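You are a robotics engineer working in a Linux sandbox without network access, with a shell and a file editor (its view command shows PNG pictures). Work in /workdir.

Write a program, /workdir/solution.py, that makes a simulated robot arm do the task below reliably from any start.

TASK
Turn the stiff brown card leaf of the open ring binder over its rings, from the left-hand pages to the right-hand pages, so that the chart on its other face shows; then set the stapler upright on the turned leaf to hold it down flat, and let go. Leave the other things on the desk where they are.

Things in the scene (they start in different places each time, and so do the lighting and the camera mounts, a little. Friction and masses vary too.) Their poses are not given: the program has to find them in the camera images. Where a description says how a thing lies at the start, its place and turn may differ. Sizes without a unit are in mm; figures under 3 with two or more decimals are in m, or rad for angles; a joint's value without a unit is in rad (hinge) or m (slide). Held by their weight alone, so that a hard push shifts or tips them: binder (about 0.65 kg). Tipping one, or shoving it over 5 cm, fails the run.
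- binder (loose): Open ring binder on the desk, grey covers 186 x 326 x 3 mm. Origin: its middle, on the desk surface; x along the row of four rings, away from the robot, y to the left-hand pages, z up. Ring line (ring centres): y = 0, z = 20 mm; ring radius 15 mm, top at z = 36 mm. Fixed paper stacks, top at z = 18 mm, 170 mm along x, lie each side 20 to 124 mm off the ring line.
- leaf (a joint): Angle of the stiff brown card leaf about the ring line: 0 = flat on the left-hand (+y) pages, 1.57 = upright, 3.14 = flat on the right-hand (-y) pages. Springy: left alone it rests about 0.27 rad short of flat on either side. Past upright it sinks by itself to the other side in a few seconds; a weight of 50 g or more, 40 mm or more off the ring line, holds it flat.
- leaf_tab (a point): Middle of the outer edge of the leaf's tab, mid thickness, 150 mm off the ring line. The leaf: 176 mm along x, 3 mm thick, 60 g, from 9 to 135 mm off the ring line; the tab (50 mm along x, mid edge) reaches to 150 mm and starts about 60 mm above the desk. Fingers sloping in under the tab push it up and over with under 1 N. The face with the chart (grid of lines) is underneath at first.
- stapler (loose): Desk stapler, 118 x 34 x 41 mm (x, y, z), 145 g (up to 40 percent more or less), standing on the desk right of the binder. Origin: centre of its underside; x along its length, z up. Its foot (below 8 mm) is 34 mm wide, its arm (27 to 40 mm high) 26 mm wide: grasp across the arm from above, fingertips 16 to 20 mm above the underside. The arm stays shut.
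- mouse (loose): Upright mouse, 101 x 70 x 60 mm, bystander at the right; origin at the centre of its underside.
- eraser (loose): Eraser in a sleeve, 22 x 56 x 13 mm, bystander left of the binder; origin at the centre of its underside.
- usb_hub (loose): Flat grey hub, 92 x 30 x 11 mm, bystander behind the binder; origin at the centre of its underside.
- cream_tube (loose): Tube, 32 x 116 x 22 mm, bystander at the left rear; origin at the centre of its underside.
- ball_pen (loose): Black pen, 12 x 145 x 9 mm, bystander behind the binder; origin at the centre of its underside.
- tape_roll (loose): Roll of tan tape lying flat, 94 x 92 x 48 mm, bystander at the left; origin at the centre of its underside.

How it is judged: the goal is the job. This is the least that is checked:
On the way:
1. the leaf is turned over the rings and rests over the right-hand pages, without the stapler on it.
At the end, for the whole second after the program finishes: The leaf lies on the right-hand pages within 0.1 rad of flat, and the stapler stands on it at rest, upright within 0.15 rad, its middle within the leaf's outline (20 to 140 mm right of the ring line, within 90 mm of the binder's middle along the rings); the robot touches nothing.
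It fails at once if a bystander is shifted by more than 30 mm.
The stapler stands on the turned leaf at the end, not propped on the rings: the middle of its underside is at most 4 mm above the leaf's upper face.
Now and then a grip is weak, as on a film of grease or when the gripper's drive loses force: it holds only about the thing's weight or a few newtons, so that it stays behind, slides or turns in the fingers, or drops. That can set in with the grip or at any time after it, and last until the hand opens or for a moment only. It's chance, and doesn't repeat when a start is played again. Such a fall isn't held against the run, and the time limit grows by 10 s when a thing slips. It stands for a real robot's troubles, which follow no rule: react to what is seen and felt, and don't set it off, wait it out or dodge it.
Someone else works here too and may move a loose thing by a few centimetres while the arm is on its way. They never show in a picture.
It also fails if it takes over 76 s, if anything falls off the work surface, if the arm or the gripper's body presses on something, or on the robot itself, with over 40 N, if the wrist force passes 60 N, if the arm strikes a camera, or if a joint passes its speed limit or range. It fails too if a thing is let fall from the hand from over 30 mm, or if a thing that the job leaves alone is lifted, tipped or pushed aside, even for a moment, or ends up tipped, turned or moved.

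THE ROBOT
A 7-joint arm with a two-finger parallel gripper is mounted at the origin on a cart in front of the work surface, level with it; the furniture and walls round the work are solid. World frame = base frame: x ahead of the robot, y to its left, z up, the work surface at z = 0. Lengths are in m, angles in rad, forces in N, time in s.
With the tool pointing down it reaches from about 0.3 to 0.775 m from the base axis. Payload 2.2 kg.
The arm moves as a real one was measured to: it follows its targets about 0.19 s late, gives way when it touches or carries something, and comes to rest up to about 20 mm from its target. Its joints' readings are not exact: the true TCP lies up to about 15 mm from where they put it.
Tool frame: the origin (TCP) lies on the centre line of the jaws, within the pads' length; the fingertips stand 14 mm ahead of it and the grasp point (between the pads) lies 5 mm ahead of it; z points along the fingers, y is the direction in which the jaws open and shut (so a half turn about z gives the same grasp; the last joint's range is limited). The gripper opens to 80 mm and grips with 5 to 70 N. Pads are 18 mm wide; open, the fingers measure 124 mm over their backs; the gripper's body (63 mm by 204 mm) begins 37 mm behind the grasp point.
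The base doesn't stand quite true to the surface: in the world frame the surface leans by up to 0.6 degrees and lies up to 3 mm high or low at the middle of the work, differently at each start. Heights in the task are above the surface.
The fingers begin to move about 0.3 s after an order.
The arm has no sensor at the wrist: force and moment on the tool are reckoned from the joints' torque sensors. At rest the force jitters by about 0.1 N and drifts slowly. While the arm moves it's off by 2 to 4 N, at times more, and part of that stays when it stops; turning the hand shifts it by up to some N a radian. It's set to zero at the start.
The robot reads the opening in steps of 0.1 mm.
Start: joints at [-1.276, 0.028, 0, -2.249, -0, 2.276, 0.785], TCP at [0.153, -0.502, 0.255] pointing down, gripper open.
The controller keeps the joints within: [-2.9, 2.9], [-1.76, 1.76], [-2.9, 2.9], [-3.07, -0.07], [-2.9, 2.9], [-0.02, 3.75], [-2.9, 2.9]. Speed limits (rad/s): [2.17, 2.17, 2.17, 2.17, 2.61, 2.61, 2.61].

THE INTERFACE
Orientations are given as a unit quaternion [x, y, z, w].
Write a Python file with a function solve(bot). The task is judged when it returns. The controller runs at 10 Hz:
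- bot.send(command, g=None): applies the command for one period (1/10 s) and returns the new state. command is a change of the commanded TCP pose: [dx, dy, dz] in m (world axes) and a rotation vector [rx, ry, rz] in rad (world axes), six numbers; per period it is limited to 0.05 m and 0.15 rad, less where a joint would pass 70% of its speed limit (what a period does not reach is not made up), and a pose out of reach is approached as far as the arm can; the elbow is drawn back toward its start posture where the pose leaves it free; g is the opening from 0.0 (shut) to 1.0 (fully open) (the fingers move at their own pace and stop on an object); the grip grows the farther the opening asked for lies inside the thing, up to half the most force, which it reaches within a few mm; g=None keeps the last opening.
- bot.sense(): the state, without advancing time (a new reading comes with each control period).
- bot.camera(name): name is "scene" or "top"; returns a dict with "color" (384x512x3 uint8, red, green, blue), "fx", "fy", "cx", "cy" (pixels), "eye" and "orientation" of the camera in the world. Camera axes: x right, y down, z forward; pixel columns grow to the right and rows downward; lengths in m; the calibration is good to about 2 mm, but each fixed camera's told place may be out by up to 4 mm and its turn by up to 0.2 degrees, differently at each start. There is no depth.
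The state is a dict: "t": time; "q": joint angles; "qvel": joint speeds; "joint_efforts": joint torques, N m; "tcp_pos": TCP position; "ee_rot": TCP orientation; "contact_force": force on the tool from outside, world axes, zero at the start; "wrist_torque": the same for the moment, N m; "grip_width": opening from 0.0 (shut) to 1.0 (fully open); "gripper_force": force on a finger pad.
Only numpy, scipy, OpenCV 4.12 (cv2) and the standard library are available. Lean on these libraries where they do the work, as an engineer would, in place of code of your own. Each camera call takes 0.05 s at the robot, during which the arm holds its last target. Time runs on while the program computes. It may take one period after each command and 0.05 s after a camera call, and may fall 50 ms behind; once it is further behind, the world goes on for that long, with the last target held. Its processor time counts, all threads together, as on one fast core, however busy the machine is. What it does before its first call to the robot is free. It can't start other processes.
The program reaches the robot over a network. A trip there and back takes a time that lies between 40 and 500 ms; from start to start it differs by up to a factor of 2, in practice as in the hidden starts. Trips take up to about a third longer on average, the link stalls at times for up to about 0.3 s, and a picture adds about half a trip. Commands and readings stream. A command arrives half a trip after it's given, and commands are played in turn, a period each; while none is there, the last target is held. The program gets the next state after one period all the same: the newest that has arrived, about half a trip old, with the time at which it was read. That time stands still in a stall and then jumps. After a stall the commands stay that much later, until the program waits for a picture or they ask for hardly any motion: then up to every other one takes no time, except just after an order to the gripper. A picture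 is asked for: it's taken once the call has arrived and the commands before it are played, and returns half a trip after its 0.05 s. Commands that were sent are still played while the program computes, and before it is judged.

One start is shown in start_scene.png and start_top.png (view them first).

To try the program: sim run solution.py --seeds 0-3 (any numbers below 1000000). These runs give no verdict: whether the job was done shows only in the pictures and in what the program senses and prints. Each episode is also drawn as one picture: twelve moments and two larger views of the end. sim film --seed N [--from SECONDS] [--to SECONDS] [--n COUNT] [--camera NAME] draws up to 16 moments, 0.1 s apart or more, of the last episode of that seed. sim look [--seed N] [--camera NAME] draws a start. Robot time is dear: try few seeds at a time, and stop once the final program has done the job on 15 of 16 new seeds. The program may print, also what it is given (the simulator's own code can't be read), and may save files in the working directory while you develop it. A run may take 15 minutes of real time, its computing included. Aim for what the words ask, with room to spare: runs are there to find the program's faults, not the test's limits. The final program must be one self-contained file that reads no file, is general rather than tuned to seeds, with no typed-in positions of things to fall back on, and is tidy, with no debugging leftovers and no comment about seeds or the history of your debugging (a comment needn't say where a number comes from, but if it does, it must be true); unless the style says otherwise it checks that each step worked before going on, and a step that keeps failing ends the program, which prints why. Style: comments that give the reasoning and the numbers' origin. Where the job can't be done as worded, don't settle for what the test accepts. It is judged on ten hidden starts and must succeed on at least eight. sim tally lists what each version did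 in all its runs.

View /workdir/start_scene.png

View /workdir/start_top.png

```bash
cd /workdir; ls -la; sim --help; sim run --help; sim look --help; sim film --help; nproc; python3 -c "import matplotlib"
```

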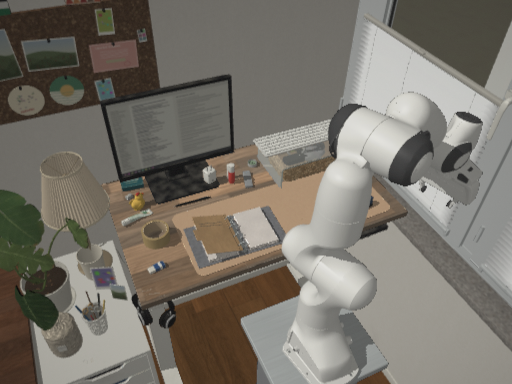

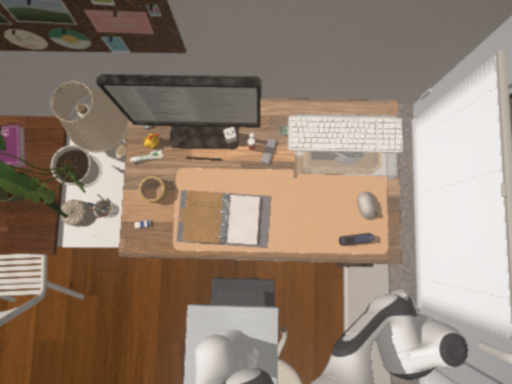

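```text
total 520
drwxr-xr-x  3 agent agent   4096 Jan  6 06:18 .
drwxr-xr-x 23 root  root    4096 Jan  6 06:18 ..
drwxr-xr-x  2 agent agent   4096 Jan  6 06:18 pics
-rw-r--r--  1 agent agent 261113 Jan  1  1970 start_scene.png
-rw-r--r--  1 agent agent 255423 Jan  1  1970 start_top.png
usage: sim [-h] {run,look,film,tally} ...

positional arguments:
  {run,look,film,tally}

options:
  -h, --help            show this help message and exit
usage: sim run [-h] [--seeds SEEDS] [--film] program

positional arguments:
  program

options:
  -h, --help     show this help message and exit
  --seeds SEEDS
  --film
usage: sim look [-h] [--seed SEED] [--camera CAMERA]

options:
  -h, --help       show this help message and exit
  --seed SEED
  --camera CAMERA
usage: sim film [-h] [--seed SEED] [--from START] [--to STOP] [--n N]
                [--camera CAMERA]

options:
  -h, --help       show this help message and exit
  --seed SEED
  --from START
  --to STOP
  --n N
  --camera CAMERA
4
Traceback (most recent call last):
  File "<string>", line 1, in <module>
    import matplotlib
ModuleNotFoundError: No module named 'matplotlib'
```

```bash
cd /workdir; mkdir -p data dev; cat > dev/probe.py <<'E'
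import numpy as np, pickle, time
def solve(bot):
    s=bot.sense(); print(s)
    out={}
    for n in ("top","scene"):
        c=bot.camera(n); out[n]=c
        print(n,{k:v for k,v in c.items() if k!='color'}, bot.sense()['t'])
    out['top2']=bot.camera('top')
    pickle.dump(out,open('/workdir/data/p_%d.pkl'%(time.time()*1000),'wb'))
E
sim run dev/probe.py --seeds 0-3; ls data pics; sim look --seed 4 --camera top
```

```text
seed 0: ran (2.02 s)
  peaks (forces smoothed over 0.04 s; joint_speed as a share of its limit): {'wrist_N': 0.05, 'joint_speed': 0.0}
  printed:
    {'t': 0.0, 'q': array([-1.27610187e+00,  3.00578007e-02,  1.03638202e-04, -2.24869108e+00,
           -1.19467439e-07,  2.27629291e+00,  7.85403683e-01]), 'qvel': array([-0.00342757, -0.00094611, -0.00250735,  0.00035413,  0.00200445,
            0.00545188,  0.00026601]), 'joint_efforts': array([-9.22008392e-02, -2.94189437e+01,  1.25000857e-02,  2.10703082e+01,
            4.71449264e-01,  2.35415180e+00,  6.24986798e-02]), 'tcp_pos': array([ 0.15248643, -0.50218468,  0.25352979]), 'ee_rot': array([ 8.03286487e-01, -5.95591565e-01, -9.85529370e-04, -7.32586375e-04]), 'contact_force': array([0., 0., 0.]), 'wrist_torque': array([-0.00270518, -0.00174981, -0.00406902]), 'gripper_force': 0.0, 'grip_width': 1.0006211180124223}
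    top {'fx': 389.5367941747883, 'fy': 389.5367941747883, 'cx': 251.22166541017285, 'cy': 191.6712409681789, 'eye': array([ 0.39659021, -0.06334326,  1.37749079]), 'orientation': array([ 0.70702951, -0.70431306,  0.04369649, -0.04629267])} 0.175
    scene {'fx': 464.52165462861456, 'fy': 464.52165462861456, 'cx': 254.37591985440568, 'cy': 197.08401228033918, 'eye': array([-0.52718695,  0.42865193,  1.20088491]), 'orientation': array([-0.47311238,  0.78902362, -0.3286934 ,  0.2134644 ])} 0.4083
seed 1: ran (1.94 s)
  peaks (forces smoothed over 0.04 s; joint_speed as a share of its limit): {'wrist_N': 0.07, 'joint_speed': 0.0}
  printed:
    {'t': 0.0, 'q': array([-1.27609959e+00,  3.00536557e-02,  1.00332352e-04, -2.24869418e+00,
            5.54442858e-07,  2.27629699e+00,  7.85399079e-01]), 'qvel': array([-0.00297288, -0.00030905,  0.00383954,  0.00256564,  0.00203294,
            0.00230807,  0.00150646]), 'joint_efforts': array([  0.19880267, -29.44244411,   0.31224988,  21.09428536,
             0.51311731,   2.36749548,   0.06166979]), 'tcp_pos': array([ 0.15248596, -0.50218477,  0.25353097]), 'ee_rot': array([ 8.03287424e-01, -5.95590306e-01, -9.83347380e-04, -7.31229773e-04]), 'contact_force': array([0., 0., 0.]), 'wrist_torque': array([ 0.00401535, -0.00918692,  0.00271805]), 'gripper_force': 0.0, 'grip_width': 1.0006211180124223}
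    top {'fx': 389.5367941747883, 'fy': 389.5367941747883, 'cx': 251.22166541017285, 'cy': 191.6712409681789, 'eye': array([ 0.4099651 , -0.06637042,  1.37291876]), 'orientation': array([-0.69959674,  0.71296453, -0.03608698,  0.03071979])} 0.1583
    scene {'fx': 464.52165462861456, 'fy': 464.52165462861456, 'cx': 254.37591985440568, 'cy': 197.08401228033918, 'eye': array([-0.5021184 ,  0.45378743,  1.20815668]), 'orientation': array([-0.49158063,  0.77753052, -0.33145632,  0.2095984 ])} 0.375
seed 2: ran (2.26 s)
  peaks (forces smoothed over 0.04 s; joint_speed as a share of its limit): {'wrist_N': 0.05, 'joint_speed': 0.0}
  printed:
    {'t': 0.0, 'q': array([-1.27609655e+00,  3.00616711e-02,  1.01911400e-04, -2.24869102e+00,
           -2.04901473e-06,  2.27630124e+00,  7.85400532e-01]), 'qvel': array([ 0.00210121,  0.00140607,  0.00232019, -0.00243298,  0.00165037,
            0.00075511,  0.00076243]), 'joint_efforts': array([-1.60103771e-01, -2.93980677e+01, -1.04706224e-01,  2.10774818e+01,
            4.86592434e-01,  2.35902110e+00,  6.61551053e-03]), 'tcp_pos': array([ 0.15248846, -0.50218555,  0.25352851]), 'ee_rot': array([ 8.03288871e-01, -5.95588354e-01, -9.84168664e-04, -7.30631742e-04]), 'contact_force': array([0., 0., 0.]), 'wrist_torque': array([ 0.00101125,  0.00527576, -0.00287338]), 'gripper_force': 0.0, 'grip_width': 1.0006211180124223}
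    top {'fx': 389.5367941747883, 'fy': 389.5367941747883, 'cx': 251.22166541017285, 'cy': 191.6712409681789, 'eye': array([ 0.38066025, -0.08338967,  1.39751631]), 'orientation': array([-0.69515726,  0.71614054, -0.04007108,  0.04788966])} 0.2667
    scene {'fx': 464.52165462861456, 'fy': 464.52165462861456, 'cx': 254.37591985440568, 'cy': 197.08401228033918, 'eye': array([-0.53354323,  0.42504692,  1.2067608 ]), 'orientation': array([-0.48845158,  0.77912618, -0.33118118,  0.21141541])} 0.5667
seed 3: ran (2.31 s)
  peaks (forces smoothed over 0.04 s; joint_speed as a share of its limit): {'wrist_N': 0.07, 'joint_speed': 0.0}
  printed:
    {'t': 0.0, 'q': array([-1.27609850e+00,  3.00472603e-02,  9.96339029e-05, -2.24869493e+00,
            3.65992706e-06,  2.27629391e+00,  7.85401343e-01]), 'qvel': array([ 0.00038054,  0.00222224, -0.00075703, -0.00175613, -0.00013215,
           -0.00251844, -0.00010236]), 'joint_efforts': array([ -0.29541613, -29.51068215,  -0.26020974,  20.96224516,
             0.48464423,   2.37787636,   0.07277977]), 'tcp_pos': array([ 0.15248633, -0.50218422,  0.25353374]), 'ee_rot': array([ 8.03286267e-01, -5.95591869e-01, -9.81618205e-04, -7.31402237e-04]), 'contact_force': array([0., 0., 0.]), 'wrist_torque': array([-0.00267239, -0.0037151 , -0.00568103]), 'gripper_force': 0.0, 'grip_width': 1.0006211180124223}
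    top {'fx': 389.5367941747883, 'fy': 389.5367941747883, 'cx': 251.22166541017285, 'cy': 191.6712409681789, 'eye': array([ 0.3847866 , -0.07824779,  1.38980847]), 'orientation': array([-0.70124169,  0.71038103, -0.03985961,  0.04505663])} 0.2417
    scene {'fx': 464.52165462861456, 'fy': 464.52165462861456, 'cx': 254.37591985440568, 'cy': 197.08401228033918, 'eye': array([-0.53446874,  0.44117406,  1.19827392]), 'orientation': array([-0.4995346 ,  0.7695543 , -0.33704701,  0.21130706])} 0.5417
4 run
data:
p_1799216343476.pkl
p_1799216343504.pkl
p_1799216343681.pkl
p_1799216343725.pkl

pics:
picture: /workdir/pics/look_1.png
```

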